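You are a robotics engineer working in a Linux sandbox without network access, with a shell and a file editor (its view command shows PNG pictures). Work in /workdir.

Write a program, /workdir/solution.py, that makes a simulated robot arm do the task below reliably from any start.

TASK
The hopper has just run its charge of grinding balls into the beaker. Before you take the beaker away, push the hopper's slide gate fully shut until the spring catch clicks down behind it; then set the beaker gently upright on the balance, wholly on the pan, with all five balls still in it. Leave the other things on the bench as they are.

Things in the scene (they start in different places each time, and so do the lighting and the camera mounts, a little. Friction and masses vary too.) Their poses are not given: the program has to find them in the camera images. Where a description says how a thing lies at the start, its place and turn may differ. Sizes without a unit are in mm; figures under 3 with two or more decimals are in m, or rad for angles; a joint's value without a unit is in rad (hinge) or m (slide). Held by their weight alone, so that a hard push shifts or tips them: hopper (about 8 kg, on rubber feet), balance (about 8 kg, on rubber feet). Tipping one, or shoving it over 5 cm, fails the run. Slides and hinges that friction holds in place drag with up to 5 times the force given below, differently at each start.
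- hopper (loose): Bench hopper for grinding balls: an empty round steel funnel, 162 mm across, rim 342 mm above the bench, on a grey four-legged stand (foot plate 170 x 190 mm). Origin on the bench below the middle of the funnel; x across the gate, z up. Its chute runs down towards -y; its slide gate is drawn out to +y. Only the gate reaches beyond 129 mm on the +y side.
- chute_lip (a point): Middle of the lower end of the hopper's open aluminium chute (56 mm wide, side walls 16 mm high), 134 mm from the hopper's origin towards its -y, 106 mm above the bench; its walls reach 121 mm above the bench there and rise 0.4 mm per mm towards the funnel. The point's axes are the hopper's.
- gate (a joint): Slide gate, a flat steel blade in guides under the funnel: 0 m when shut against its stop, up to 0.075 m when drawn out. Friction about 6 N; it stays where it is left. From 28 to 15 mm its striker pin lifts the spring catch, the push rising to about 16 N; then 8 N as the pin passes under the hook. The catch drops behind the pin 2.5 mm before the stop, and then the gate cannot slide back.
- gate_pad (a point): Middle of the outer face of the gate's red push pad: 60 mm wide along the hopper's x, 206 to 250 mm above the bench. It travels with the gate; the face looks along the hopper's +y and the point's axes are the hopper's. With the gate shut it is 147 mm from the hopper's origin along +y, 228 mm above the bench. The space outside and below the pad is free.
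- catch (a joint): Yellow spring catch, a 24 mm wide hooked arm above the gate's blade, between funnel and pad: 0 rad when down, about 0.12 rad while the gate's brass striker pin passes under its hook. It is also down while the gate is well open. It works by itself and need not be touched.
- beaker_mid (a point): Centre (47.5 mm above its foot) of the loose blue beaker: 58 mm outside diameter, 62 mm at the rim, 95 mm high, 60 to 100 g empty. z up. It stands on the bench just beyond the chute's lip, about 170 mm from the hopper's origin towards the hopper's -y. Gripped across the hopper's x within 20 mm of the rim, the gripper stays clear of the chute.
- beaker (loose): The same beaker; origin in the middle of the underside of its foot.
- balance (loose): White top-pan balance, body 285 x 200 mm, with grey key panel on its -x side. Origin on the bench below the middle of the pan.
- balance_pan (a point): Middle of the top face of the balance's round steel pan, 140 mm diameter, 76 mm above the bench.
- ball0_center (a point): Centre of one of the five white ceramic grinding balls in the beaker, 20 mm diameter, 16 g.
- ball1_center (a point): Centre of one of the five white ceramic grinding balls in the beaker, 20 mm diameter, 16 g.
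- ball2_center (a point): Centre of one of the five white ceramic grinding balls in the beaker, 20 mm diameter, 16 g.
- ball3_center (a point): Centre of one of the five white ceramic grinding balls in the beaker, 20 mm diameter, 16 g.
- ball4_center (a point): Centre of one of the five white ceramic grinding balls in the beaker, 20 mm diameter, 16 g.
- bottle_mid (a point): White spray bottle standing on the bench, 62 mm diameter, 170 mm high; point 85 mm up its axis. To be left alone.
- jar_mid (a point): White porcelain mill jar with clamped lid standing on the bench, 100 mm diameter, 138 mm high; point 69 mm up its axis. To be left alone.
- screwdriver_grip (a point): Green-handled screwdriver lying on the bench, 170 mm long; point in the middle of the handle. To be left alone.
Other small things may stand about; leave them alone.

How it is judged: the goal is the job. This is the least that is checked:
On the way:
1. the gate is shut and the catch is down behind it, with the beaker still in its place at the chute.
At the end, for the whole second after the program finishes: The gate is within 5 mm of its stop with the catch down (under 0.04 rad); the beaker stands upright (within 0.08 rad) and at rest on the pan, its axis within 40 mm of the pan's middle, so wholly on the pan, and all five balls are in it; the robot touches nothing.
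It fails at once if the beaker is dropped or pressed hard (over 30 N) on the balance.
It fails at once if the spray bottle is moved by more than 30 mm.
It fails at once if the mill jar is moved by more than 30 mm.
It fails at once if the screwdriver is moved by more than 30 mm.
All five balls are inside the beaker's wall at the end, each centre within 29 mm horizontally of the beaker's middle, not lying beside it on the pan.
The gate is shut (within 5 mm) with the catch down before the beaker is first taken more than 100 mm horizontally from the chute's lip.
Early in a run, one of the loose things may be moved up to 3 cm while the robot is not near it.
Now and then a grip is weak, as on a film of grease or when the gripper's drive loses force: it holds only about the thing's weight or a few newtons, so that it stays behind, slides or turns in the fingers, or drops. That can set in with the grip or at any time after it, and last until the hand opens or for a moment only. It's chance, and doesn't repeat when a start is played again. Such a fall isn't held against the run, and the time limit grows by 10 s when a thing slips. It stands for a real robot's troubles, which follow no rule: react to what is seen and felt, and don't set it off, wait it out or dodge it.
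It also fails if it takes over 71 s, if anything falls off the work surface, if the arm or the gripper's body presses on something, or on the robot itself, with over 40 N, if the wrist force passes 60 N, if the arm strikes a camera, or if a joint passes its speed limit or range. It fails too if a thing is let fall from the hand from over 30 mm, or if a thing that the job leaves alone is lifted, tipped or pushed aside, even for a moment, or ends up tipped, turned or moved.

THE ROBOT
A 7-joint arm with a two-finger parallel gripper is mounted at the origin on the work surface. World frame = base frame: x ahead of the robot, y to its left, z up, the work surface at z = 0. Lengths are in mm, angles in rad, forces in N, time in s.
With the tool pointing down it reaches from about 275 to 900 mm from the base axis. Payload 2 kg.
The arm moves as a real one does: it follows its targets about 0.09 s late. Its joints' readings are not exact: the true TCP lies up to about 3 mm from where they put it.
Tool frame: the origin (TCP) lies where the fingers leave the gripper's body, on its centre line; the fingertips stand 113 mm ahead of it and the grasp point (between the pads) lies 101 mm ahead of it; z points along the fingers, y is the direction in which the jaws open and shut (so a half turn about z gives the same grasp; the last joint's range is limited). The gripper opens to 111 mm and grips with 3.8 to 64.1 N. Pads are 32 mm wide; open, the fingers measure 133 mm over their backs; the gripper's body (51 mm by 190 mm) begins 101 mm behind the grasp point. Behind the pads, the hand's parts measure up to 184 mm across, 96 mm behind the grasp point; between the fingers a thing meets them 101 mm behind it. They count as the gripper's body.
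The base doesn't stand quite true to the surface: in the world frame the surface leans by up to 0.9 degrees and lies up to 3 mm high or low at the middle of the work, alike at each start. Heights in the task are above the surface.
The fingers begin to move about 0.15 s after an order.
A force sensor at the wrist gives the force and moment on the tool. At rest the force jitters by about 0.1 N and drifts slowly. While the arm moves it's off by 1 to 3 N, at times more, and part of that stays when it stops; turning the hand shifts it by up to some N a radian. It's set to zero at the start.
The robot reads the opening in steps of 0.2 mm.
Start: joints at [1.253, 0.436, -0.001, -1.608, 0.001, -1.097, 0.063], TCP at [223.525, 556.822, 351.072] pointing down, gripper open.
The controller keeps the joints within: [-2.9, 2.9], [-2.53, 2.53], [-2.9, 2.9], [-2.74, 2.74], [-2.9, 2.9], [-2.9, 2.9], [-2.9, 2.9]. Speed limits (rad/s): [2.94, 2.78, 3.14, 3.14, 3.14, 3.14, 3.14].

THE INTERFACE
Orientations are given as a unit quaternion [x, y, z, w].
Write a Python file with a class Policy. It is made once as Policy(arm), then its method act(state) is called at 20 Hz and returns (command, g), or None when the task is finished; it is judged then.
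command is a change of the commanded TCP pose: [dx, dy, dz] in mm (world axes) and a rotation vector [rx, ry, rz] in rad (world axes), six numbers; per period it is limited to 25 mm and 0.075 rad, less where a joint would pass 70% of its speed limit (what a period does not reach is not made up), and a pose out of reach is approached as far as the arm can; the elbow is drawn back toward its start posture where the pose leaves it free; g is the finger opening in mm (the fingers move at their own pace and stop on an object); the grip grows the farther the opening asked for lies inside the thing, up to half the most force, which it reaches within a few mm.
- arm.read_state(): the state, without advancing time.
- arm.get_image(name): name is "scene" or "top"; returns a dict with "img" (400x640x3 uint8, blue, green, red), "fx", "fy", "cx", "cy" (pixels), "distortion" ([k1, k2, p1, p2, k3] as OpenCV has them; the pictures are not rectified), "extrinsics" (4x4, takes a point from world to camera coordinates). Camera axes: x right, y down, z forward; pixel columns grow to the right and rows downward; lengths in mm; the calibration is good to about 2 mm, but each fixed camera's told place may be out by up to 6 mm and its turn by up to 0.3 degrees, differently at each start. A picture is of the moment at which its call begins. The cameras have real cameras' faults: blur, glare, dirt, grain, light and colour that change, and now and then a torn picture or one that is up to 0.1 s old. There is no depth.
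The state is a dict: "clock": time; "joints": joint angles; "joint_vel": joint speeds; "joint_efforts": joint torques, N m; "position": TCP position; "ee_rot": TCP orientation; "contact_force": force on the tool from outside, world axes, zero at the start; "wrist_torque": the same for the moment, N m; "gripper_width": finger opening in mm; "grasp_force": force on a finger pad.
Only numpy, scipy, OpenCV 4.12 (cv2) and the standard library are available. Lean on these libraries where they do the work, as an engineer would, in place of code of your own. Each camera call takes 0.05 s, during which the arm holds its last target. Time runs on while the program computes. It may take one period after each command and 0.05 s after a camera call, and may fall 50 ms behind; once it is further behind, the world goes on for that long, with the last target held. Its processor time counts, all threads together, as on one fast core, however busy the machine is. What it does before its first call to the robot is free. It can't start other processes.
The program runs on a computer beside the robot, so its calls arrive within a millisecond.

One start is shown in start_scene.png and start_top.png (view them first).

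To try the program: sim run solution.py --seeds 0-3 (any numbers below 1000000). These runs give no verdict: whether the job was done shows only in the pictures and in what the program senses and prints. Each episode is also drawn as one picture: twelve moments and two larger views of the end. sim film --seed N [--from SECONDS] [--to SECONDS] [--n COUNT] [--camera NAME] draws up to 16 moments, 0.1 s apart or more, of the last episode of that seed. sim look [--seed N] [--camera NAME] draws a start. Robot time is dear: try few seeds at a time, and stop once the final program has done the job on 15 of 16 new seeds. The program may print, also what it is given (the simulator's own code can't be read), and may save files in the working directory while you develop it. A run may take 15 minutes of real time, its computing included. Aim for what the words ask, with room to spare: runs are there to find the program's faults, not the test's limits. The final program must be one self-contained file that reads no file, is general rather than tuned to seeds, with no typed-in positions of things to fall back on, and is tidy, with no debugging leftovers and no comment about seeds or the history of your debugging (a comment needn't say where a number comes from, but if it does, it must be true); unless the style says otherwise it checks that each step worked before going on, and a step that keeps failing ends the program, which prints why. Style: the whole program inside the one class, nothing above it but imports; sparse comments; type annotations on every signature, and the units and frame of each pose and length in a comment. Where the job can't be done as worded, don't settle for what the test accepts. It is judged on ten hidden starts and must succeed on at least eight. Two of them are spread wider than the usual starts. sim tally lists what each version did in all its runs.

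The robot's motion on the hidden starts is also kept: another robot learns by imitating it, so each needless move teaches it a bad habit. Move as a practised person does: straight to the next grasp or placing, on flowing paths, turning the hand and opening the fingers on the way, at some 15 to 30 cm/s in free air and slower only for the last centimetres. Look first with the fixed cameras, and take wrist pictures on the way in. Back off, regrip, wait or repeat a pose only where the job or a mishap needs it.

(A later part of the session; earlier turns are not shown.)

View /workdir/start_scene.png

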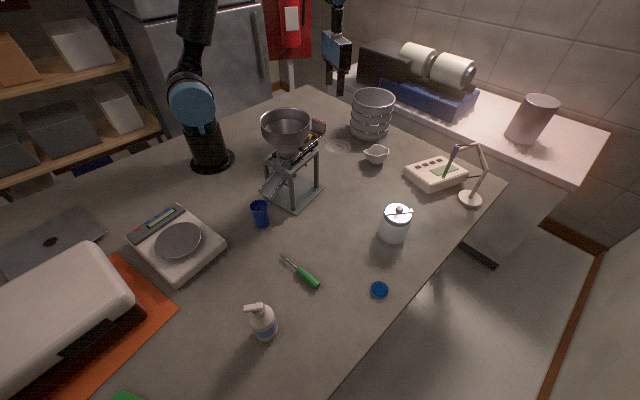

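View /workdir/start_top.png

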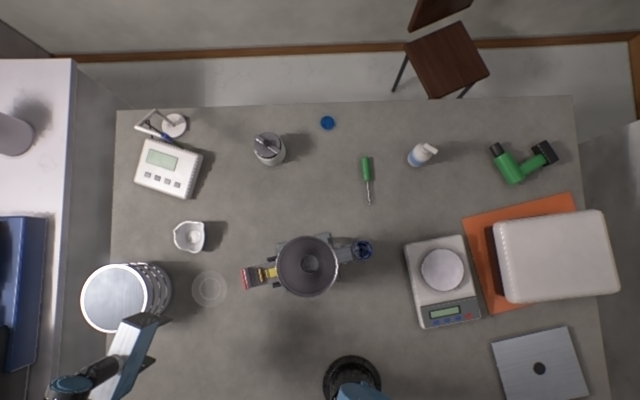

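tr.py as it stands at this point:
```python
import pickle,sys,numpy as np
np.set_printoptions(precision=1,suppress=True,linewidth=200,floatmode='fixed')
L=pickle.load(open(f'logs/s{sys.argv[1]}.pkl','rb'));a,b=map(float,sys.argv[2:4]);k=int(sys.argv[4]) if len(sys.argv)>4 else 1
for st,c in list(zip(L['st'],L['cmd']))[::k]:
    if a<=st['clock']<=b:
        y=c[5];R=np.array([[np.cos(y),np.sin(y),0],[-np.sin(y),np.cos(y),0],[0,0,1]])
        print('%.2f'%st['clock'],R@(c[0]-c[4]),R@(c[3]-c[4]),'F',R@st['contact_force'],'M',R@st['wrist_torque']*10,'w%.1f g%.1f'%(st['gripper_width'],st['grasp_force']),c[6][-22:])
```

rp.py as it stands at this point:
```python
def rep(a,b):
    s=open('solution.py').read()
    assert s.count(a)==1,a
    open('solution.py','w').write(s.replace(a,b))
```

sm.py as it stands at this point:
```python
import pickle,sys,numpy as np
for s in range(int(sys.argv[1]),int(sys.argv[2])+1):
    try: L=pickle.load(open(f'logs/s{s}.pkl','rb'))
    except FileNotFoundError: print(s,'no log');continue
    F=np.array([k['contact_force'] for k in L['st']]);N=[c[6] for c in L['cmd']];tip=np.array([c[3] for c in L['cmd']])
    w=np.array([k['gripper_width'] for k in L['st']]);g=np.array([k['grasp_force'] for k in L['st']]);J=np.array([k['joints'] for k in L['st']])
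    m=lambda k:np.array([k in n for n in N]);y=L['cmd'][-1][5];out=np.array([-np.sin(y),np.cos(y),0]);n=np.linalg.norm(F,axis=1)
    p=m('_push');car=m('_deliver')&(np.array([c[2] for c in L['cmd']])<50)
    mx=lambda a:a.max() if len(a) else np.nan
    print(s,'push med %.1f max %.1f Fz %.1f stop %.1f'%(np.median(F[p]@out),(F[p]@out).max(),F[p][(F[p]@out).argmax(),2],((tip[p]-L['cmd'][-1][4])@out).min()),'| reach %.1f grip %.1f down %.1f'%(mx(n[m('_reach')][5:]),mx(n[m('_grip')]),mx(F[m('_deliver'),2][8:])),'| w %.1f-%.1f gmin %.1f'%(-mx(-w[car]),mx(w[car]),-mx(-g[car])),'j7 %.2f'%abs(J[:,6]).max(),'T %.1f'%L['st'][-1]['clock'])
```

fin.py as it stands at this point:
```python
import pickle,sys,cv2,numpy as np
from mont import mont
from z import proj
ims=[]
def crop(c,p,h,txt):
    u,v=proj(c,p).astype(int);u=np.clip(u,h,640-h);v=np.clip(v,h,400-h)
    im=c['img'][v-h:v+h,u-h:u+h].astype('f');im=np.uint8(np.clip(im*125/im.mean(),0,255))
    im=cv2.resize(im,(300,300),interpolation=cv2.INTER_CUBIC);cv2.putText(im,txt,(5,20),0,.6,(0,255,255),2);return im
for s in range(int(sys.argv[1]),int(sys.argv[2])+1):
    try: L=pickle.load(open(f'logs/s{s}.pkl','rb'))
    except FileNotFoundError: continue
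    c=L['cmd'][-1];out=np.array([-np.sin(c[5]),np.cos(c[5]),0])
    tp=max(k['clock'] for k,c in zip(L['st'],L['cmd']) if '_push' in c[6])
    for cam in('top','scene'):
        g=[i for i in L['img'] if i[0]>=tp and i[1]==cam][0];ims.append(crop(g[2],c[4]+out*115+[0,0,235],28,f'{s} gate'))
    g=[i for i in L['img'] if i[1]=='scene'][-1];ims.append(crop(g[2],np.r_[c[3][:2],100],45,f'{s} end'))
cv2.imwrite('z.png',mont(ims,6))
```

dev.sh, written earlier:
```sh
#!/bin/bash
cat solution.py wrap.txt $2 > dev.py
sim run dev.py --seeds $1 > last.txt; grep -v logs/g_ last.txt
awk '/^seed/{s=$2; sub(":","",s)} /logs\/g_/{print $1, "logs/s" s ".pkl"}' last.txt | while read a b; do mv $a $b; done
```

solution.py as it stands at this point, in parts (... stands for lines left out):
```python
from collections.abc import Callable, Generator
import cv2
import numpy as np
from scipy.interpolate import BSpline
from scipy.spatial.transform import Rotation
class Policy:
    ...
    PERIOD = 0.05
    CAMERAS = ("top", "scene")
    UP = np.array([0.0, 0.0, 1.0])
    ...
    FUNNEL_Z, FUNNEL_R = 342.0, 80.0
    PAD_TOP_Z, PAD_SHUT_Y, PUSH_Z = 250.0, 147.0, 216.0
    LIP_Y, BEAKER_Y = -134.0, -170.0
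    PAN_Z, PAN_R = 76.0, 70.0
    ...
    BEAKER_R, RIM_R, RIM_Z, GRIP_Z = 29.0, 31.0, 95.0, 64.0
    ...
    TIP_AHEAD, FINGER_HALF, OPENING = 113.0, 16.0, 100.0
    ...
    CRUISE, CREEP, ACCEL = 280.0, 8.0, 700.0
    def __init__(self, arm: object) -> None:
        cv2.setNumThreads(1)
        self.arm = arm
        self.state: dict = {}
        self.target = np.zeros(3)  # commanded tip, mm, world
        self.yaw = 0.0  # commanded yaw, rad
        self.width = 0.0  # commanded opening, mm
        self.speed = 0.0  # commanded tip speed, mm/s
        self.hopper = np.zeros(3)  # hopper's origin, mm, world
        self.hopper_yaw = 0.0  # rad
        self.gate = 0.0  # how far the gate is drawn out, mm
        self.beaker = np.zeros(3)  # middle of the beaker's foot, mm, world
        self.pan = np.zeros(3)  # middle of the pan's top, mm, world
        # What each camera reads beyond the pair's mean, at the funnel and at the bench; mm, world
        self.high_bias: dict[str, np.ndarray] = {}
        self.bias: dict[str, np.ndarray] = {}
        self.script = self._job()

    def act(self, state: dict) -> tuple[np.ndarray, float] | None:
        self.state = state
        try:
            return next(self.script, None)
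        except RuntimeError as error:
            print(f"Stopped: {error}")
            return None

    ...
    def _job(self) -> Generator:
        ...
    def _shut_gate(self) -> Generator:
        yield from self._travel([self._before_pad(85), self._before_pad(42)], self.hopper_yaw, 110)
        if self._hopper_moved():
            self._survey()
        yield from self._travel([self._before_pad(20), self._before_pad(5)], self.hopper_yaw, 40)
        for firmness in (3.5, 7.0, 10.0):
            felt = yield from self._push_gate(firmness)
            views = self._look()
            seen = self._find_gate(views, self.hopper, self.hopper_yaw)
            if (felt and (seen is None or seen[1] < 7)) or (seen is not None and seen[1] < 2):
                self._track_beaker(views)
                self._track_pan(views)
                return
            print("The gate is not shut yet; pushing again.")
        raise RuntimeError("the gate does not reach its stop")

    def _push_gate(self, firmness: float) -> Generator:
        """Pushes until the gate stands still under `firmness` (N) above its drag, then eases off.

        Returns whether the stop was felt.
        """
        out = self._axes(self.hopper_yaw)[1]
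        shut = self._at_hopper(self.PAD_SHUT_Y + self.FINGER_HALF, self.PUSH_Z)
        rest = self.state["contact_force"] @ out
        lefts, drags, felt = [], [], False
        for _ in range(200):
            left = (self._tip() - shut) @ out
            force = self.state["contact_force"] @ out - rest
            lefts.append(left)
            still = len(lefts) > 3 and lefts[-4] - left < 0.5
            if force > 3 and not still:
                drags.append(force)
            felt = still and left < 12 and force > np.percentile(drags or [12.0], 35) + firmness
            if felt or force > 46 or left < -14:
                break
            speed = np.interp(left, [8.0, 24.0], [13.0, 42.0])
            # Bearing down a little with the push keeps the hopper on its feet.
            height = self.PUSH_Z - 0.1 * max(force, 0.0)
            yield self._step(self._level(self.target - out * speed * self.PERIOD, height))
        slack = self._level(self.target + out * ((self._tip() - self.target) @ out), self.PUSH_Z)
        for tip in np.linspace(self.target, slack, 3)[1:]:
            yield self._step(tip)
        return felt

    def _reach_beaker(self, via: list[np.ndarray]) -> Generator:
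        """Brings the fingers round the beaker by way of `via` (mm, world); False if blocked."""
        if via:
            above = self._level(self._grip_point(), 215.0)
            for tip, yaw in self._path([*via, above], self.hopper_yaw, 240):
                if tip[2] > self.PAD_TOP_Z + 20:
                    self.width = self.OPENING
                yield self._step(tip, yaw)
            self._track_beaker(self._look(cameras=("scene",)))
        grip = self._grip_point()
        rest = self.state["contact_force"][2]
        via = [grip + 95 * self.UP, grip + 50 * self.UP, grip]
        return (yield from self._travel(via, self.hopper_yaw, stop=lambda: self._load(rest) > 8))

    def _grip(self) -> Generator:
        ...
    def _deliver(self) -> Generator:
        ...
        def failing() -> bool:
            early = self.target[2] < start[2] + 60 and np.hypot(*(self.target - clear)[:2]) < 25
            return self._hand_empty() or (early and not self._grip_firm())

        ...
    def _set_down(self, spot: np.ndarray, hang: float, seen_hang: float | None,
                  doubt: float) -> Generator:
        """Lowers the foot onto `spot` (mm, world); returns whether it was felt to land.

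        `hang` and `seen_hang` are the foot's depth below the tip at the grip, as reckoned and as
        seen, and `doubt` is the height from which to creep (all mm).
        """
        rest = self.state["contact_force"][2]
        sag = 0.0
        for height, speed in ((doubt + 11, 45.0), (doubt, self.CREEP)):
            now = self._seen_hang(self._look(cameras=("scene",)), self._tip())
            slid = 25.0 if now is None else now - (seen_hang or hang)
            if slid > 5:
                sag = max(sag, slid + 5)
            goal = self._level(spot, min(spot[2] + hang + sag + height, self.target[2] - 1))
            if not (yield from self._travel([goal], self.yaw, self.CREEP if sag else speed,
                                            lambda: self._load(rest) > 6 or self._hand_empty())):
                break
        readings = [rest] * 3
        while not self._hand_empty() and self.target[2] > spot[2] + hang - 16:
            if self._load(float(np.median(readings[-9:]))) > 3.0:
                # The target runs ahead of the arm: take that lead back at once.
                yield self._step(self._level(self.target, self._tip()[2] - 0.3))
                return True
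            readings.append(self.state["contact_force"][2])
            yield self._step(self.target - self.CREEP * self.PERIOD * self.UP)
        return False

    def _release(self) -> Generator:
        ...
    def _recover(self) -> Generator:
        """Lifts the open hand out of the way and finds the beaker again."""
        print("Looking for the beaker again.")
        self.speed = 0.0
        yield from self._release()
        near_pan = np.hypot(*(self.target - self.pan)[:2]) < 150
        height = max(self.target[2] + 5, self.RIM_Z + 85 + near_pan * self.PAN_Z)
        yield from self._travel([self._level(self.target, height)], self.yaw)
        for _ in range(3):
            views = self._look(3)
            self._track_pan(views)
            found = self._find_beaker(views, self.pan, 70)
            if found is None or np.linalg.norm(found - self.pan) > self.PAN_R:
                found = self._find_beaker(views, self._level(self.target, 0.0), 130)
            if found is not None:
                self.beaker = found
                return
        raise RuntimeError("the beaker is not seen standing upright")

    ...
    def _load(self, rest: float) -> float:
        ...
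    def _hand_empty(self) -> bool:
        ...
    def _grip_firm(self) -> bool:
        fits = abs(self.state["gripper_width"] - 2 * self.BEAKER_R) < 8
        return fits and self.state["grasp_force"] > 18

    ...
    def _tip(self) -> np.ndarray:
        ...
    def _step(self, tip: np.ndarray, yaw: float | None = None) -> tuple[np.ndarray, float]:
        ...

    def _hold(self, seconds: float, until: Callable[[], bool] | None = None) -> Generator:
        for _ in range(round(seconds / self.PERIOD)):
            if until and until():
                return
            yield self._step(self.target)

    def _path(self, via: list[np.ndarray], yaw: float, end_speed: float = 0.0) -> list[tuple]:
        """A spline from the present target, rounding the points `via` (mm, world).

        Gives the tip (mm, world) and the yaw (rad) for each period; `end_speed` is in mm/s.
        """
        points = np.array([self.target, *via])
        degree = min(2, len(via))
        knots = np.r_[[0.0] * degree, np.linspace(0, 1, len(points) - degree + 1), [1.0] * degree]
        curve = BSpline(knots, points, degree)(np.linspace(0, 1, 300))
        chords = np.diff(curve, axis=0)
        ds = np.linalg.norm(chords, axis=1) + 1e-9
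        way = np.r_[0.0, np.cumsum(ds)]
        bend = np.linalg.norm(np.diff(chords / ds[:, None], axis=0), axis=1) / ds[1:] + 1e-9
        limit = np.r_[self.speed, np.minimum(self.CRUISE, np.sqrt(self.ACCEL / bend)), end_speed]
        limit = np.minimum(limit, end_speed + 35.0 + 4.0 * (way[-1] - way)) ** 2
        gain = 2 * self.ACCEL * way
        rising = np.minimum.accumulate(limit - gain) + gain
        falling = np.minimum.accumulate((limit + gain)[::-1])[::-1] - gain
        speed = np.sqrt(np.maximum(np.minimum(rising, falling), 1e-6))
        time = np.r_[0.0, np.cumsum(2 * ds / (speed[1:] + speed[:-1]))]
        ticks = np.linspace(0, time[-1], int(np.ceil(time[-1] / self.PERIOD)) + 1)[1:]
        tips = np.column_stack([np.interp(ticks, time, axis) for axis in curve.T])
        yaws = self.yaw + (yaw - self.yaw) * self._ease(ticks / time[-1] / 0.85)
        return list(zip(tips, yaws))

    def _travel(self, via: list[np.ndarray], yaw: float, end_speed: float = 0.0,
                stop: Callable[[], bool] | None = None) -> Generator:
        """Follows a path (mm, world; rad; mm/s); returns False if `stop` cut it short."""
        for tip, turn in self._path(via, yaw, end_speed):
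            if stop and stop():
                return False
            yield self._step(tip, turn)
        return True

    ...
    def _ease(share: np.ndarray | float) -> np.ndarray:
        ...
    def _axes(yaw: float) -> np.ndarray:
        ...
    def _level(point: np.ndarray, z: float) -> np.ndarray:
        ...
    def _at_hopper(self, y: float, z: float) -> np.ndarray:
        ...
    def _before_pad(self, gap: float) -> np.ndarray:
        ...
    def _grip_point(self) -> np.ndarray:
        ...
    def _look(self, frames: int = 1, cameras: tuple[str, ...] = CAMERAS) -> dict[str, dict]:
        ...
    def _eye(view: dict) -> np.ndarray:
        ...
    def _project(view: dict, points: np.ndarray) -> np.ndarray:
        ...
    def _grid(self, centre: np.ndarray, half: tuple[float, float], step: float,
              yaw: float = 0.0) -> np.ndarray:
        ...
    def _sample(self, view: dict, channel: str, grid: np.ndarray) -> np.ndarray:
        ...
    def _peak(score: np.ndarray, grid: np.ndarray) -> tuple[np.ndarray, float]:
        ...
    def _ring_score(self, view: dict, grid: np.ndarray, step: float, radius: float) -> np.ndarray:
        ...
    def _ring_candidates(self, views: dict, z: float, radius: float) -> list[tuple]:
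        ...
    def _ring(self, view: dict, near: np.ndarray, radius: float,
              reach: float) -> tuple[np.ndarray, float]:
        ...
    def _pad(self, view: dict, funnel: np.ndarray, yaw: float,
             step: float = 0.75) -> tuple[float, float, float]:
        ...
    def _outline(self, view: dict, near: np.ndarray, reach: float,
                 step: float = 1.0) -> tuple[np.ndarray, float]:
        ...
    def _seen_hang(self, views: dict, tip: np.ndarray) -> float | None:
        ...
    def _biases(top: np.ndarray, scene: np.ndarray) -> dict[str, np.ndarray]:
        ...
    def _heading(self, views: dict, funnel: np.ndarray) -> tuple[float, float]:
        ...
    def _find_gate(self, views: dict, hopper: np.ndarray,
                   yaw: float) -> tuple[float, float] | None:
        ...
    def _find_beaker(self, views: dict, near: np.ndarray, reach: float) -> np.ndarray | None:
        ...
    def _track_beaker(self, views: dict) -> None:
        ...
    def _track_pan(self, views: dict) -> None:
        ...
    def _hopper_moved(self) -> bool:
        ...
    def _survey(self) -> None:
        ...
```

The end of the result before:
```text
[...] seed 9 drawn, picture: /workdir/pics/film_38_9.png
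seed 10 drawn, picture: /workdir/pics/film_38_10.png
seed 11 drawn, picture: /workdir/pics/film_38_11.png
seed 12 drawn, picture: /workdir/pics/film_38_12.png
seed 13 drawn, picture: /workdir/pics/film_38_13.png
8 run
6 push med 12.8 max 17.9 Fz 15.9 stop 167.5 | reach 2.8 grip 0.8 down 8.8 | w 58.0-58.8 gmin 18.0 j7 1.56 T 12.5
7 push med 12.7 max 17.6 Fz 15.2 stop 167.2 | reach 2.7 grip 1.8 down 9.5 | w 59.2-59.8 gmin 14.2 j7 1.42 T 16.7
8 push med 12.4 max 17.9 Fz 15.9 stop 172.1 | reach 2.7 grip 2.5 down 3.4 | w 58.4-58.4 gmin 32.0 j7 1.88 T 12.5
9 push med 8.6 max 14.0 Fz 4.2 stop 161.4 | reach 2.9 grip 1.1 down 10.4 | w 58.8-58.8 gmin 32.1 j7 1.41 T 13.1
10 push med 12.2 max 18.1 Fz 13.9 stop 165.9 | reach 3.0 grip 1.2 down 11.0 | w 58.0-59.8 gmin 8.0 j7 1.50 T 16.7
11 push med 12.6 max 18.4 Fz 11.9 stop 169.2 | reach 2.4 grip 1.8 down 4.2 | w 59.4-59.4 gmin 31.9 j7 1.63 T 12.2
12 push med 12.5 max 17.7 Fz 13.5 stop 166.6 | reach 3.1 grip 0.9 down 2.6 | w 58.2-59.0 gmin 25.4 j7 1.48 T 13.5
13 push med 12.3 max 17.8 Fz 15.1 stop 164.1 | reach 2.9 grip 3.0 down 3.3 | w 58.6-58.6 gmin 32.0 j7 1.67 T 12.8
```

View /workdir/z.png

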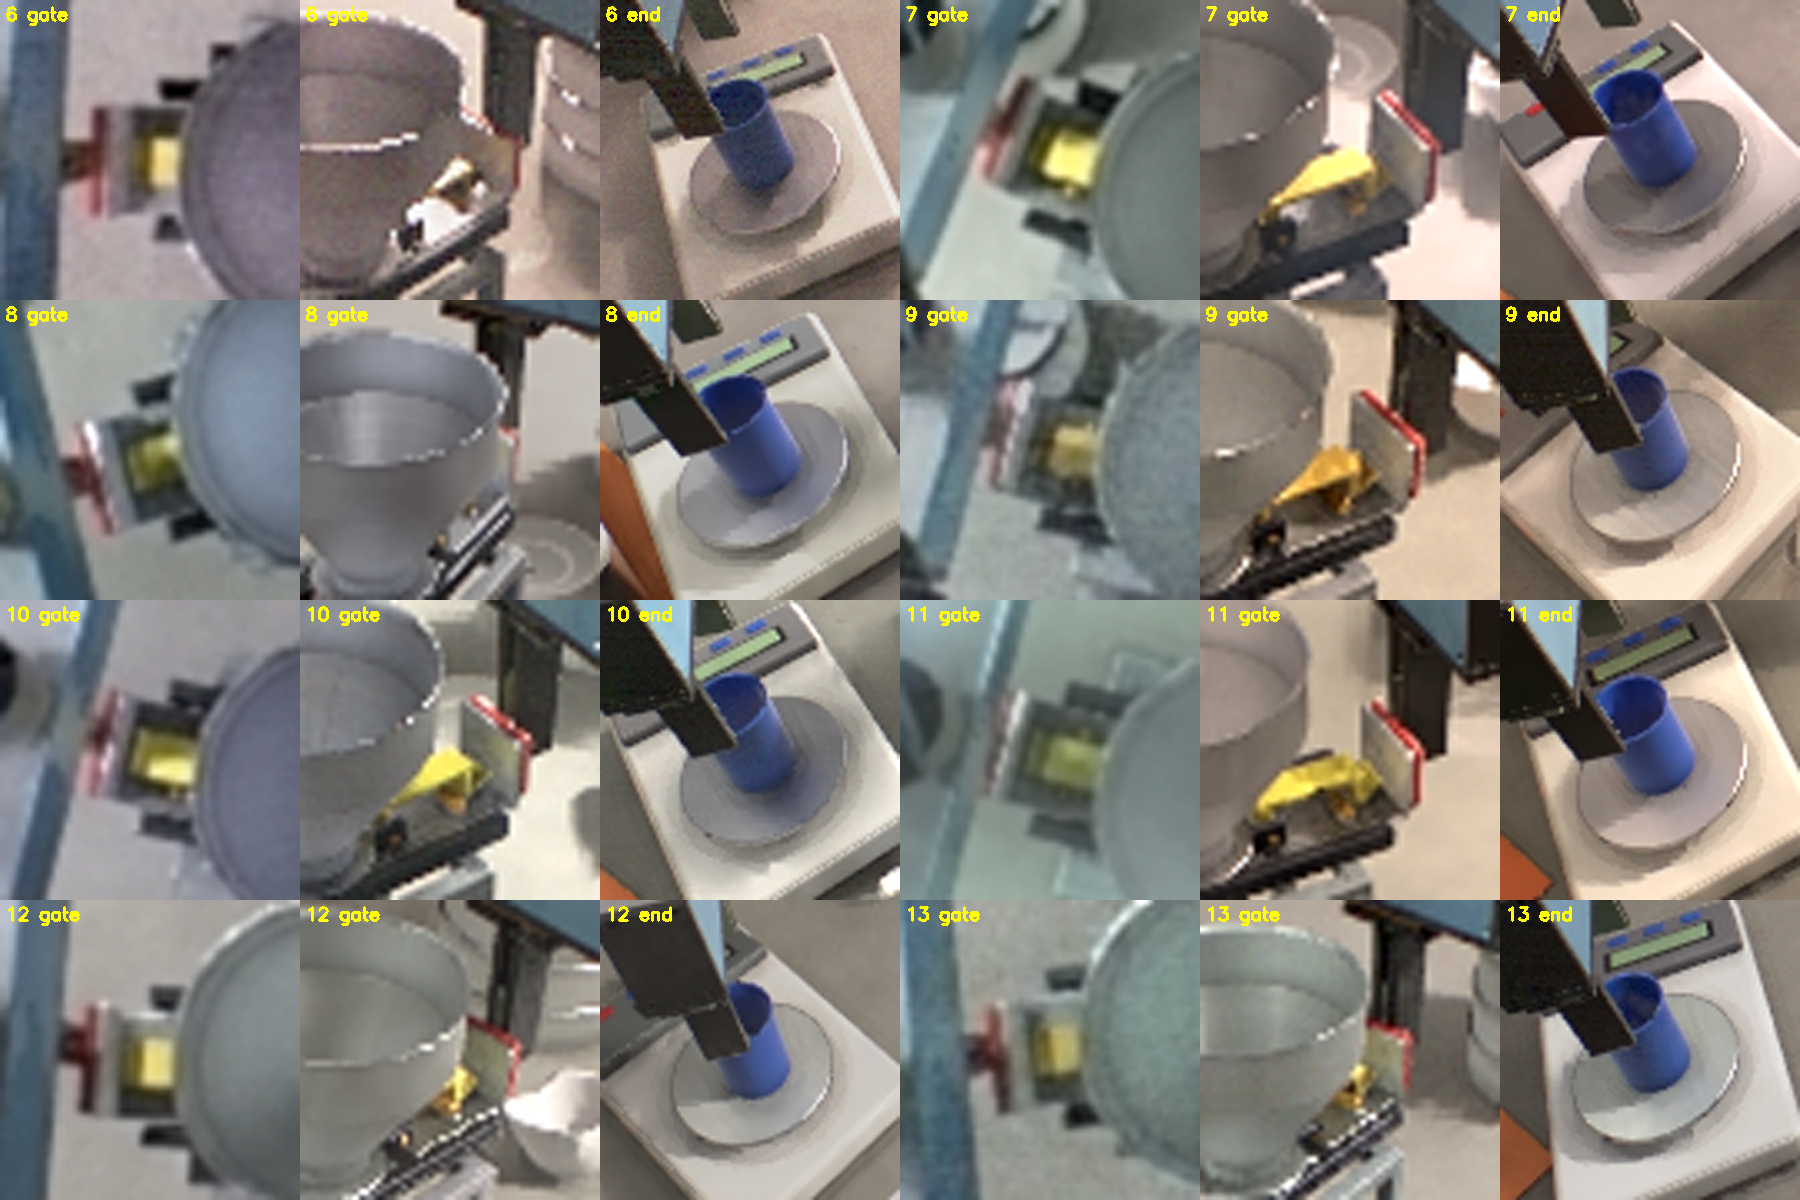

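```bash
cd /workdir; python3 tr.py 7 8.4 9.4; python3 tr.py 10 8.5 9.4; for a in "6 7.9 11.5" "12 8.3 12" "10 12.3 15.7" "7 12.3 15.7"; do python3 tr.py $a | awk '{k=$(NF-2) $(NF-1); if(k!=p)print $1,k; p=k}' | tr '\n' ';'; echo; done; python3 tr.py 8 2.6 3.9; python3 tr.py 12 10.4 12.7 2
```

```text
8.53 [  -0.5 -168.9   64.0] [  -0.3 -168.5   64.7] F [-0.2 -0.1  0.1] M [-0.1  0.1  0.1] w93.8 g0.0 _grip/_hold
8.58 [  -0.5 -168.9   64.0] [  -0.3 -168.4   64.7] F [-0.0  0.1  0.3] M [-0.0  0.2  0.0] w82.0 g0.0 _grip/_hold
8.63 [  -0.5 -168.9   64.0] [  -0.2 -168.3   64.7] F [ 0.2 -0.0  0.1] M [ 0.0 -0.1 -0.1] w68.5 g0.0 _grip/_hold
8.68 [  -0.5 -168.9   64.0] [  -0.2 -168.1   64.6] F [-0.8 -0.0 -1.6] M [0.1 1.1 0.1] w59.6 g32.1 _grip/_hold
8.73 [  -0.5 -169.6   64.4] [  -0.2 -168.1   64.5] F [ 0.4 -0.2  0.8] M [ 0.0 -0.8 -0.1] w59.4 g32.1 _deliver/_travel
8.83 [  -0.5 -171.4   66.3] [  -0.1 -168.2   64.5] F [-0.0  0.3  1.3] M [0.7 0.4 0.0] w59.4 g32.0 _deliver/_travel
8.88 [  -0.5 -173.3   70.0] [  -0.2 -168.5   64.4] F [-0.8  0.2 -0.6] M [0.4 1.2 0.1] w59.4 g18.3 _deliver/_travel
8.93 [  -0.5 -174.0   69.9] [  -0.7 -169.3   64.9] F [ 0.6  0.3 -1.8] M [ 0.3 -0.6  0.1] w59.8 g14.2 iver/_set_down/_travel
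9.03 [  -0.5 -176.3   69.5] [  -2.0 -172.0   68.5] F [-0.6  0.2 -1.2] M [-0.0  0.5  0.0] w59.2 g32.0 iver/_set_down/_travel
9.08 [  -0.5 -179.0   69.0] [  -1.3 -173.1   69.9] F [ 0.2  0.5 -1.2] M [ 0.1 -0.3 -0.0] w59.2 g32.0 iver/_set_down/_travel
9.13 [  -0.5 -179.0   68.0] [  -0.9 -174.3   70.5] F [ 0.3  0.7 -1.5] M [ 0.7  0.1 -0.2] w59.2 g32.0 iver/_set_down/_travel
9.23 [  -0.5 -179.0   67.6] [   0.2 -178.2   70.4] F [-0.0 -0.2 -2.0] M [-0.6 -0.0 -0.1] w59.2 g32.0 _deliver/_set_down
9.28 [  -0.5 -179.0   67.2] [   0.4 -179.2   70.0] F [ 0.2 -0.4 -1.7] M [-0.5 -0.1  0.1] w59.2 g32.0 _deliver/_set_down
9.33 [  -0.5 -179.0   66.8] [   0.4 -179.7   69.4] F [ 0.2 -0.2 -1.6] M [-0.3  0.0 -0.1] w59.2 g32.0 _deliver/_set_down
9.38 [  -0.5 -179.0   66.4] [   0.2 -179.7   68.7] F [-0.2  0.0 -1.4] M [-0.3 -0.0  0.0] w59.2 g32.0 _deliver/_set_down
8.56 [   2.4 -170.1   64.0] [   2.7 -169.7   64.7] F [-0.1 -0.2  0.1] M [ 0.0  0.2 -0.1] w93.8 g0.0 _grip/_hold
8.61 [   2.4 -170.1   64.0] [   2.7 -169.6   64.7] F [-0.0 -0.2  0.4] M [-0.0 -0.0 -0.1] w82.0 g0.0 _grip/_hold
8.66 [   2.4 -170.1   64.0] [   2.7 -169.5   64.6] F [-0.0 -0.3  0.3] M [ 0.1 -0.2 -0.0] w68.5 g0.0 _grip/_hold
8.71 [   2.4 -170.1   64.0] [   2.8 -169.4   64.5] F [ 0.4 -0.2  0.6] M [-0.1 -1.4 -0.1] w59.4 g32.1 _grip/_hold
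8.76 [   2.4 -170.8   64.5] [   2.9 -169.4   64.5] F [ 0.5 -0.2  1.6] M [ 0.1 -0.8 -0.1] w59.2 g32.0 _deliver/_travel
8.86 [   2.4 -172.5   66.5] [   3.0 -169.5   64.4] F [0.4 0.4 3.7] M [ 1.3 -0.2 -0.4] w59.2 g32.0 _deliver/_travel
8.91 [   2.4 -174.2   70.5] [   3.0 -169.7   64.5] F [ 0.4  0.2 -1.7] M [ 0.4 -2.1  0.1] w59.0 g32.0 _deliver/_travel
8.96 [   2.4 -174.8   70.4] [   2.5 -170.5   65.1] F [ 0.3  0.1 -1.2] M [ 0.4 -1.0 -0.2] w59.8 g8.0 iver/_set_down/_travel
9.06 [   2.4 -176.6   70.0] [   0.8 -172.8   69.0] F [-0.4 -0.4 -1.7] M [-0.3  0.8 -0.0] w58.0 g32.1 iver/_set_down/_travel
9.11 [   2.4 -179.0   69.5] [   1.6 -173.7   70.5] F [ 0.5  0.0 -1.1] M [ 0.3 -0.5 -0.2] w58.0 g32.1 iver/_set_down/_travel
9.16 [   2.4 -179.0   68.5] [   2.0 -174.8   71.0] F [ 0.4  0.7 -1.0] M [ 0.8 -0.3 -0.1] w58.0 g32.1 iver/_set_down/_travel
9.26 [   2.4 -179.0   68.0] [   2.7 -178.5   70.9] F [ 0.0 -1.1 -1.5] M [-0.6 -0.0  0.0] w58.0 g32.1 iver/_set_down/_travel
9.31 [   2.4 -179.0   67.6] [   3.1 -179.5   70.5] F [-0.0 -0.6 -2.1] M [-0.2  0.0  0.0] w58.0 g32.1 _deliver/_set_down
9.36 [   2.4 -179.0   67.2] [   3.4 -179.9   69.8] F [ 0.2 -0.6 -1.7] M [-0.5 -0.2 -0.1] w58.0 g32.1 _deliver/_set_down
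7.95 w93.8g0.0;8.00 w82.0g0.0;8.05 w68.5g0.0;8.10 w59.0g32.2;8.15 w58.8g32.1;8.30 w58.2g18.0;8.35 w58.2g32.2;8.40 w58.0g32.1;8.45 w58.0g32.0;9.55 w58.0g32.1;9.70 w58.0g32.0;9.75 w58.0g32.1;10.20 w58.0g32.0;10.25 w58.0g32.1;10.35 w58.0g32.0;10.40 w58.0g32.1;10.50 w58.0g32.0;10.55 w58.0g32.1;11.45 w58.0g32.0;11.50 w58.0g32.1;
8.36 w93.8g0.0;8.41 w82.0g0.0;8.46 w68.5g0.0;8.51 w59.2g32.2;8.56 w59.0g32.1;9.11 w58.4g27.7;9.16 w58.2g25.6;9.21 w58.2g25.4;
12.36 w93.8g0.0;12.41 w82.0g0.0;12.46 w68.5g0.0;12.51 w58.2g32.2;12.56 w58.0g32.1;12.66 w58.0g32.0;12.71 w58.0g32.1;12.76 w58.0g32.0;12.91 w58.0g32.1;13.01 w58.0g32.0;13.71 w58.0g32.1;13.76 w58.0g32.0;13.86 w58.0g32.1;14.46 w58.0g32.0;14.61 w58.0g32.1;14.81 w58.0g32.0;14.86 w58.0g32.1;15.26 w58.0g32.0;15.31 w58.0g32.1;15.36 w58.0g32.0;15.46 w58.0g32.1;15.51 w58.0g32.0;
12.38 w93.8g0.0;12.43 w82.0g0.0;12.48 w68.5g0.0;12.53 w59.4g32.1;12.58 w59.2g32.1;12.68 w59.2g32.0;
2.62 [  0.0 198.6 214.7] [  0.7 210.9 216.7] F [-3.5 11.7 12.0] M [24.1  8.6  0.1] w0.4 g6.2 /_push_gate/_push_gate
2.67 [  0.0 196.5 214.7] [  0.7 208.8 216.7] F [-3.2 11.8 12.1] M [23.9  8.3  0.3] w0.4 g6.2 /_push_gate/_push_gate
2.73 [  0.0 194.4 214.6] [  0.7 206.6 216.8] F [-3.7 12.4 11.4] M [24.0  8.3  0.2] w0.4 g6.2 /_push_gate/_push_gate
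2.77 [  0.0 192.3 214.7] [  0.7 204.4 216.8] F [-3.4 11.8 11.7] M [24.0  8.2  0.1] w0.4 g6.2 /_push_gate/_push_gate
2.83 [  0.0 190.2 214.7] [  0.8 202.3 216.8] F [-3.2 11.8 12.2] M [23.9  8.3  0.2] w0.4 g6.2 /_push_gate/_push_gate
2.88 [  0.0 188.1 214.7] [  0.8 200.2 216.8] F [-3.8 11.8 12.2] M [23.9  8.2  0.1] w0.4 g6.2 /_push_gate/_push_gate
2.92 [  0.0 186.0 214.4] [  0.8 198.7 216.9] F [-3.9 14.9 12.5] M [30.0  9.6  0.1] w0.4 g7.7 /_push_gate/_push_gate
2.98 [  0.0 183.9 214.3] [  0.8 197.2 216.9] F [-4.2 15.5 12.5] M [31.0  9.5  0.2] w0.4 g7.9 /_push_gate/_push_gate
3.02 [  0.0 181.8 214.3] [  0.9 195.5 216.9] F [-5.0 15.8 14.7] M [31.5 10.3  0.1] w0.4 g8.1 /_push_gate/_push_gate
3.08 [  0.0 179.7 214.3] [  0.9 193.6 216.9] F [-5.3 15.5 15.9] M [32.7 11.0  0.1] w0.4 g8.4 /_push_gate/_push_gate
3.12 [  0.0 177.6 214.2] [  0.9 191.7 216.9] F [-5.4 16.5 16.0] M [33.8 11.3  0.0] w0.4 g8.7 /_push_gate/_push_gate
3.17 [  0.0 175.5 214.1] [  0.9 189.8 216.9] F [-5.0 17.9 15.9] M [35.0 11.8  0.1] w0.4 g9.0 /_push_gate/_push_gate
3.23 [  0.0 173.4 214.2] [  1.0 187.8 216.9] F [-4.8 16.4 16.0] M [32.1 11.4 -0.0] w0.4 g8.3 /_push_gate/_push_gate
3.27 [  0.0 171.4 214.5] [  1.0 185.2 216.8] F [-2.9 13.6 12.7] M [26.1  7.6  0.2] w0.4 g6.7 /_push_gate/_push_gate
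3.33 [  0.0 169.7 214.5] [  1.0 182.4 216.7] F [-3.8 14.1 15.8] M [27.8  9.3  0.1] w0.4 g7.3 /_push_gate/_push_gate
3.38 [  0.0 168.3 214.6] [  1.1 179.9 216.7] F [-3.4 13.1 12.6] M [26.0  8.6  0.0] w0.4 g6.8 /_push_gate/_push_gate
3.42 [  0.0 167.0 214.8] [  1.0 177.5 216.7] F [-2.6 10.8 11.7] M [21.0  6.3  0.2] w0.4 g5.5 /_push_gate/_push_gate
3.48 [  0.0 166.0 215.2] [  1.0 175.1 216.6] F [-1.0  6.6  7.4] M [13.3  1.9  0.3] w0.4 g3.6 /_push_gate/_push_gate
3.52 [  0.0 165.2 214.7] [  1.2 173.4 216.6] F [-2.4 11.3 10.0] M [22.8  6.3  0.3] w0.4 g6.1 /_push_gate/_push_gate
3.58 [  0.0 164.4 214.7] [  1.1 172.5 216.7] F [-1.6 11.7  7.2] M [24.0  4.6  0.5] w0.4 g6.1 /_push_gate/_push_gate
3.62 [  0.0 163.6 214.4] [  1.2 172.1 216.7] F [-2.4 14.9 10.4] M [30.0  6.0  0.6] w0.4 g7.6 /_push_gate/_push_gate
3.67 [  0.0 162.9 214.3] [  1.2 172.1 216.7] F [-2.8 15.6 11.4] M [31.7  7.5  0.4] w0.4 g8.0 /_push_gate/_push_gate
3.73 [  0.0 167.5 215.2] [  1.2 172.1 216.7] F [-3.7 17.1 13.8] M [34.3  8.8  0.3] w0.4 g8.8 /_push_gate/_push_gate
3.77 [  0.0 172.1 216.0] [  1.2 172.1 216.7] F [-3.4 17.2 13.6] M [35.0  8.6  0.4] w0.4 g9.0 /_push_gate/_push_gate
3.83 [  0.2 175.2 217.0] [  1.1 172.3 216.8] F [0.1 7.3 2.3] M [15.9  2.1  0.6] w0.4 g4.0 _reach_beaker
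10.51 [  65.7 -428.1  167.2] [  65.3 -428.8  177.1] F [-0.5 -0.2 -1.4] M [-0.3  0.1  0.0] w58.2 g25.4 iver/_set_down/_travel
10.61 [  65.7 -428.1  159.8] [  66.6 -427.4  171.9] F [-0.5 -0.3 -0.6] M [-0.4 -0.3 -0.0] w58.2 g25.4 iver/_set_down/_travel
10.76 [  65.7 -428.1  158.4] [  65.8 -425.2  160.2] F [-0.1 -0.4 -2.0] M [0.5 0.3 0.0] w58.2 g25.4 _deliver/_set_down
10.86 [  65.7 -428.1  157.6] [  65.8 -426.1  158.3] F [-0.1  0.1 -1.3] M [ 0.1 -0.2  0.1] w58.2 g25.4 _deliver/_set_down
10.96 [  65.7 -428.1  156.8] [  66.1 -427.0  157.7] F [-0.3  0.1 -1.2] M [ 0.1 -0.1  0.1] w58.2 g25.4 _deliver/_set_down
11.06 [  65.7 -428.1  156.0] [  65.9 -427.5  156.7] F [-0.0 -0.0 -1.2] M [ 0.0 -0.0  0.2] w58.2 g25.4 _deliver/_set_down
11.16 [  65.7 -428.1  155.2] [  65.8 -427.7  156.0] F [-0.1 -0.1 -1.5] M [-0.0 -0.1  0.1] w58.2 g25.4 _deliver/_set_down
11.26 [  65.7 -428.1  154.4] [  65.8 -427.7  155.5] F [-0.3 -0.1 -1.3] M [ 0.1 -0.1  0.1] w58.2 g25.4 _deliver/_set_down
11.36 [  65.7 -428.1  153.6] [  65.9 -427.7  154.9] F [-0.4  0.2 -1.4] M [ 0.0 -0.2 -0.0] w58.2 g25.4 _deliver/_set_down
11.46 [  65.7 -428.1  152.8] [  65.9 -427.7  154.1] F [-0.4 -0.0 -1.3] M [ 0.0 -0.1  0.0] w58.2 g25.4 _deliver/_set_down
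11.56 [  65.7 -428.1  152.0] [  65.9 -427.7  153.4] F [-0.2 -0.0 -1.0] M [-0.1  0.0 -0.0] w58.2 g25.4 _deliver/_set_down
11.66 [  65.7 -428.1  151.2] [  65.9 -427.7  152.6] F [-0.0  0.1 -1.0] M [-0.1  0.0 -0.0] w58.2 g25.4 _deliver/_set_down
11.76 [  65.7 -428.1  150.4] [  65.9 -427.7  151.9] F [-0.4  0.3 -1.4] M [0.0 0.0 0.0] w58.2 g25.4 _deliver/_set_down
11.86 [  65.7 -428.1  149.6] [  65.9 -427.7  151.2] F [-0.3  0.2 -1.5] M [ 0.2  0.0 -0.0] w58.2 g25.4 _deliver/_set_down
11.96 [  65.7 -428.1  148.8] [  66.0 -427.8  150.6] F [-0.3  0.2 -1.1] M [-0.0 -0.1  0.0] w58.2 g25.4 _deliver/_set_down
12.06 [  65.7 -428.1  148.0] [  66.0 -427.8  149.9] F [-0.1  0.0 -1.0] M [-0.1  0.0 -0.0] w58.2 g25.4 _deliver/_set_down
12.16 [  65.7 -428.1  147.2] [  66.1 -427.8  149.3] F [-0.0  0.0 -1.2] M [-0.1  0.1  0.0] w58.2 g25.4 _deliver/_set_down
12.26 [  65.7 -428.1  146.4] [  66.1 -427.8  148.4] F [-0.3 -0.1 -1.1] M [-0.1  0.0  0.1] w58.2 g25.4 _deliver/_set_down
12.36 [  65.7 -428.1  145.6] [  66.0 -427.8  147.3] F [ 0.1  0.0 -1.5] M [ 0.0 -0.0  0.1] w58.2 g25.4 _deliver/_set_down
12.46 [  65.7 -428.1  146.6] [  66.1 -428.2  146.7] F [-0.3 -0.5  2.0] M [-1.0  0.5  0.0] w58.2 g25.4 deliver/_release/_hold
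12.56 [  65.7 -428.1  146.6] [  66.3 -428.2  146.5] F [-0.3 -0.4  2.3] M [-1.0  0.5  0.1] w58.2 g25.4 deliver/_release/_hold
12.66 [  65.7 -428.1  146.6] [  66.2 -427.9  146.1] F [-0.4  0.1  0.4] M [-0.1 -0.3  0.1] w64.4 g0.0 deliver/_release/_hold
```

```bash
cd /workdir; python3 - <<'E'
from rp import rep
rep('''        yield from self._travel([self._before_pad(20), self._before_pad(5)], self.hopper_yaw, 40)
''','''        rest = self.state["contact_force"]
        yield from self._travel([self._before_pad(22), self._before_pad(8)], self.hopper_yaw, 42)
''')
rep("self._push_gate(firmness)\n","self._push_gate(firmness, rest)\n")
rep('''            print("The gate is not shut yet; pushing again.")
''','''            print("The gate is not shut yet; pushing again.")
            self.gate = seen[1] if seen else 0.0
''')
rep("def _push_gate(self, firmness: float)","def _push_gate(self, firmness: float, rest: np.ndarray)")
rep("        Returns whether the stop was felt.","        `rest` is the force reading in free air (N, world). Returns whether the stop was felt.")
rep('''        rest = self.state["contact_force"] @ out
        lefts, drags, felt = [], [], False
        for _ in range(200):
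            left = (self._tip() - shut) @ out
            force = self.state["contact_force"] @ out - rest
            lefts.append(left)
            still = len(lefts) > 3 and lefts[-4] - left < 0.5
''','''        places, drags, touched, felt = [], [], False, False
        for _ in range(200):
            places.append(self._tip() @ out)
            force = (self.state["contact_force"] - rest) @ out
            if force > 3 and not touched:
                # The first touch tells where the stop is better than the cameras do.
                touched = True
                shut += np.clip(places[-1] - self.gate - shut, -8, 10)
            left = places[-1] - shut
            still = len(places) > 3 and places[-4] - places[-1] < 0.5
''')
rep("self.FINGER_HALF, self.PUSH_Z)\n        places","self.FINGER_HALF, self.PUSH_Z) @ out\n        places")
rep("left < 12 and","left < 10 and")
rep("left < -14","left < -10")
rep("[8.0, 24.0]","[6.0, 22.0]")
rep('''        self.state = state
        try:''','''        self.state = state
        self.weak_readings = 0 if self._grip_firm() else self.weak_readings + 1
        try:''')
rep('''        self.hopper = np.zeros(3)''','''        self.weak_readings = 0  # in a row; one or two are just the beaker settling in the pads
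        self.hopper = np.zeros(3)''')
rep("(early and not self._grip_firm())","(early and self.weak_readings >= 3)")
rep('["grasp_force"] > 18','["grasp_force"] > 12')
rep("for height, speed in ((doubt + 11, 45.0), (doubt, self.CREEP)):","for height, fastest, speed in ((doubt + 10, 90.0, 30.0), (doubt, 30.0, self.CREEP)):")
rep('''            if not (yield from self._travel([goal], self.yaw, self.CREEP if sag else speed,
                                            lambda: self._load(rest) > 6 or self._hand_empty())):
''','''            end_speed = self.CREEP if sag else speed
            if not (yield from self._travel([goal], self.yaw, end_speed, halted, fastest)):
''')
rep('''        sag = 0.0
''','''        sag = 0.0  # how far the beaker has slid down in the fingers, mm

        def halted() -> bool:
            return self._load(rest) > 6 or self._hand_empty()

''')
rep("    def _path(self, via: list[np.ndarray], yaw: float, end_speed: float = 0.0) -> list[tuple]:","    def _path(self, via: list[np.ndarray], yaw: float, end_speed: float,\n              fastest: float = CRUISE) -> list[tuple[np.ndarray, float]]:")
rep("`end_speed` is in mm/s","speeds are in mm/s")
rep("np.minimum(self.CRUISE,","np.minimum(fastest,")
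rep("stop: Callable[[], bool] | None = None) ->","stop: Callable[[], bool] | None = None, fastest: float = CRUISE) ->")
rep("self._path(via, yaw, end_speed)","self._path(via, yaw, end_speed, fastest)")
rep('''        yield from self._travel([self._level(self.target, height)], self.yaw)
''','''        above = self._level(self.target, height)
        aside = above + 20 * self.UP - 50 * near_pan * self._axes(self.hopper_yaw)[0]
        yield from self._travel([above, aside], self.yaw)
''')
rep("self._level(self.target, 0.0), 130","self._level(above, 0.0), 130")
rep('''        return (yield from self._travel(via, self.hopper_yaw, stop=lambda: self._load(rest) > 8))''','''        yaw = self.hopper_yaw if np.linalg.norm(self.beaker - self.hopper) < 250 else self.yaw
        return (yield from self._travel(via, yaw, stop=lambda: self._load(rest) > 8))''')
E
sed -i 's/_push_gate(s,f)/_push_gate(s,*f)/; s/_push_gate(f)/_push_gate(*f)/' wrap.txt
cat > inj.txt <<'E'
    inj=None
    def _step(s,tip,yaw=None):
        c,w=super()._step(tip,yaw)
        if 40<s.width<50 and s.inj is None:
            d=np.hypot(*(tip-s.pan)[:2]); mode={0.19:0,0.07:1,0.28:2}.get(round(s.hopper_yaw,2),3)
            if mode==0 and tip[2]>80: s.inj=[60]*8
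            if mode==1 and d<8: s.inj=[66]*6
            if mode==2 and tip[2]>170: s.inj=[59.8]*1
            if mode==3 and tip[2]>165: s.inj=[66]*6
            if s.inj: print('INJECT',mode,s.state['clock'])
        if s.inj: w=max(w,s.inj.pop())
        return c,w
E
./dev.sh 2-5 inj.txt; python3 sm.py 2 5; python3 fin.py 2 5
```

View /workdir/z.png

```text
seed 2: ran (15.52 s, 0.62 s of it while the program computed)
  peaks (forces smoothed over 0.04 s; joint_speed as a share of its limit): {'wrist_N': 22.41, 'joint_speed': 0.4}
  printed:
    0.0 gate [ 0.19 52.  ]; felt True; 4.7 gate [ 0.18 -1.25]; bk [0. 0.]; pan [13.  9.]; bk [0. 0.]; pan [ 2. -2.]; 8.5 hang 62.0; INJECT 0 8.7167
    10.7 hang 67.0; 11.0 hang 66.0; 14.2 hang 64.0; 
seed 3: ran (13.26 s, 0.61 s of it while the program computed)
  peaks (forces smoothed over 0.04 s; joint_speed as a share of its limit): {'wrist_N': 24.72, 'joint_speed': 0.28}
  printed:
    0.0 gate [ 0.07 46.76]; felt True; 5.1 gate [ 0.08 -5.75]; bk [0. 0.]; pan [20. -8.]; bk [0. 0.]; pan [2. 0.]; 9.0 hang 61.0; INJECT 1 10.3583
    10.6 hang 74.0; 10.7 hang 95.0; 11.9 hang 48.0; 
seed 4: ran (15.02 s, 0.53 s of it while the program computed)
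  peaks (forces smoothed over 0.04 s; joint_speed as a share of its limit): {'wrist_N': 20.31, 'joint_speed': 0.47}
  printed:
    0.0 gate [ 0.28 46.75]; felt True; 4.3 gate [0.24 0.26]; bk [0. 0.]; pan [ 16. -18.]; bk [0. 0.]; pan [1. 2.]; 8.1 hang 60.0; INJECT 2 8.925
    10.6 hang 67.0; 10.8 hang 67.0; 13.7 hang 56.0; 
seed 5: ran (19.34 s, 0.49 s of it while the program computed)
  peaks (forces smoothed over 0.04 s; joint_speed as a share of its limit): {'wrist_N': 19.34, 'joint_speed': 0.22}
  printed:
    0.0 gate [-0.37 58.  ]; felt True; 5.4 gate [-0.39 -0.5 ]; bk [0. 0.]; pan [-23.  14.]; bk [0. 0.]; pan [-3. -2.]; 9.3 hang 62.0; INJECT 3 9.9417
    Looking for the beaker again.
    pan [8. 3.]; pan [-8. -3.]; 14.1 hang 60.0; 15.5 hang 63.0; 15.8 hang 59.0; 18.0 hang 61.0; 
seed 2 drawn, picture: /workdir/pics/film_42_2.png
seed 3 drawn, picture: /workdir/pics/film_42_3.png
seed 4 drawn, picture: /workdir/pics/film_42_4.png
seed 5 drawn, picture: /workdir/pics/film_42_5.png
4 run
2 push med 12.5 max 17.7 Fz 13.6 stop 164.8 | reach 2.8 grip 1.1 down 11.5 | w 58.0-60.2 gmin 6.7 j7 1.66 T 14.2
3 push med 12.7 max 18.8 Fz 13.3 stop 168.1 | reach 3.0 grip 1.3 down 19.6 | w 59.2-66.0 gmin 0.0 j7 1.86 T 11.9
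4 push med 10.8 max 15.6 Fz 11.5 stop 163.8 | reach 3.1 grip 2.7 down 6.8 | w 58.0-59.6 gmin 1.4 j7 1.73 T 13.7
5 push med 12.4 max 18.3 Fz 8.4 stop 166.4 | reach 2.8 grip 1.8 down 11.8 | w 50.1-66.0 gmin 0.0 j7 1.26 T 18.0
```

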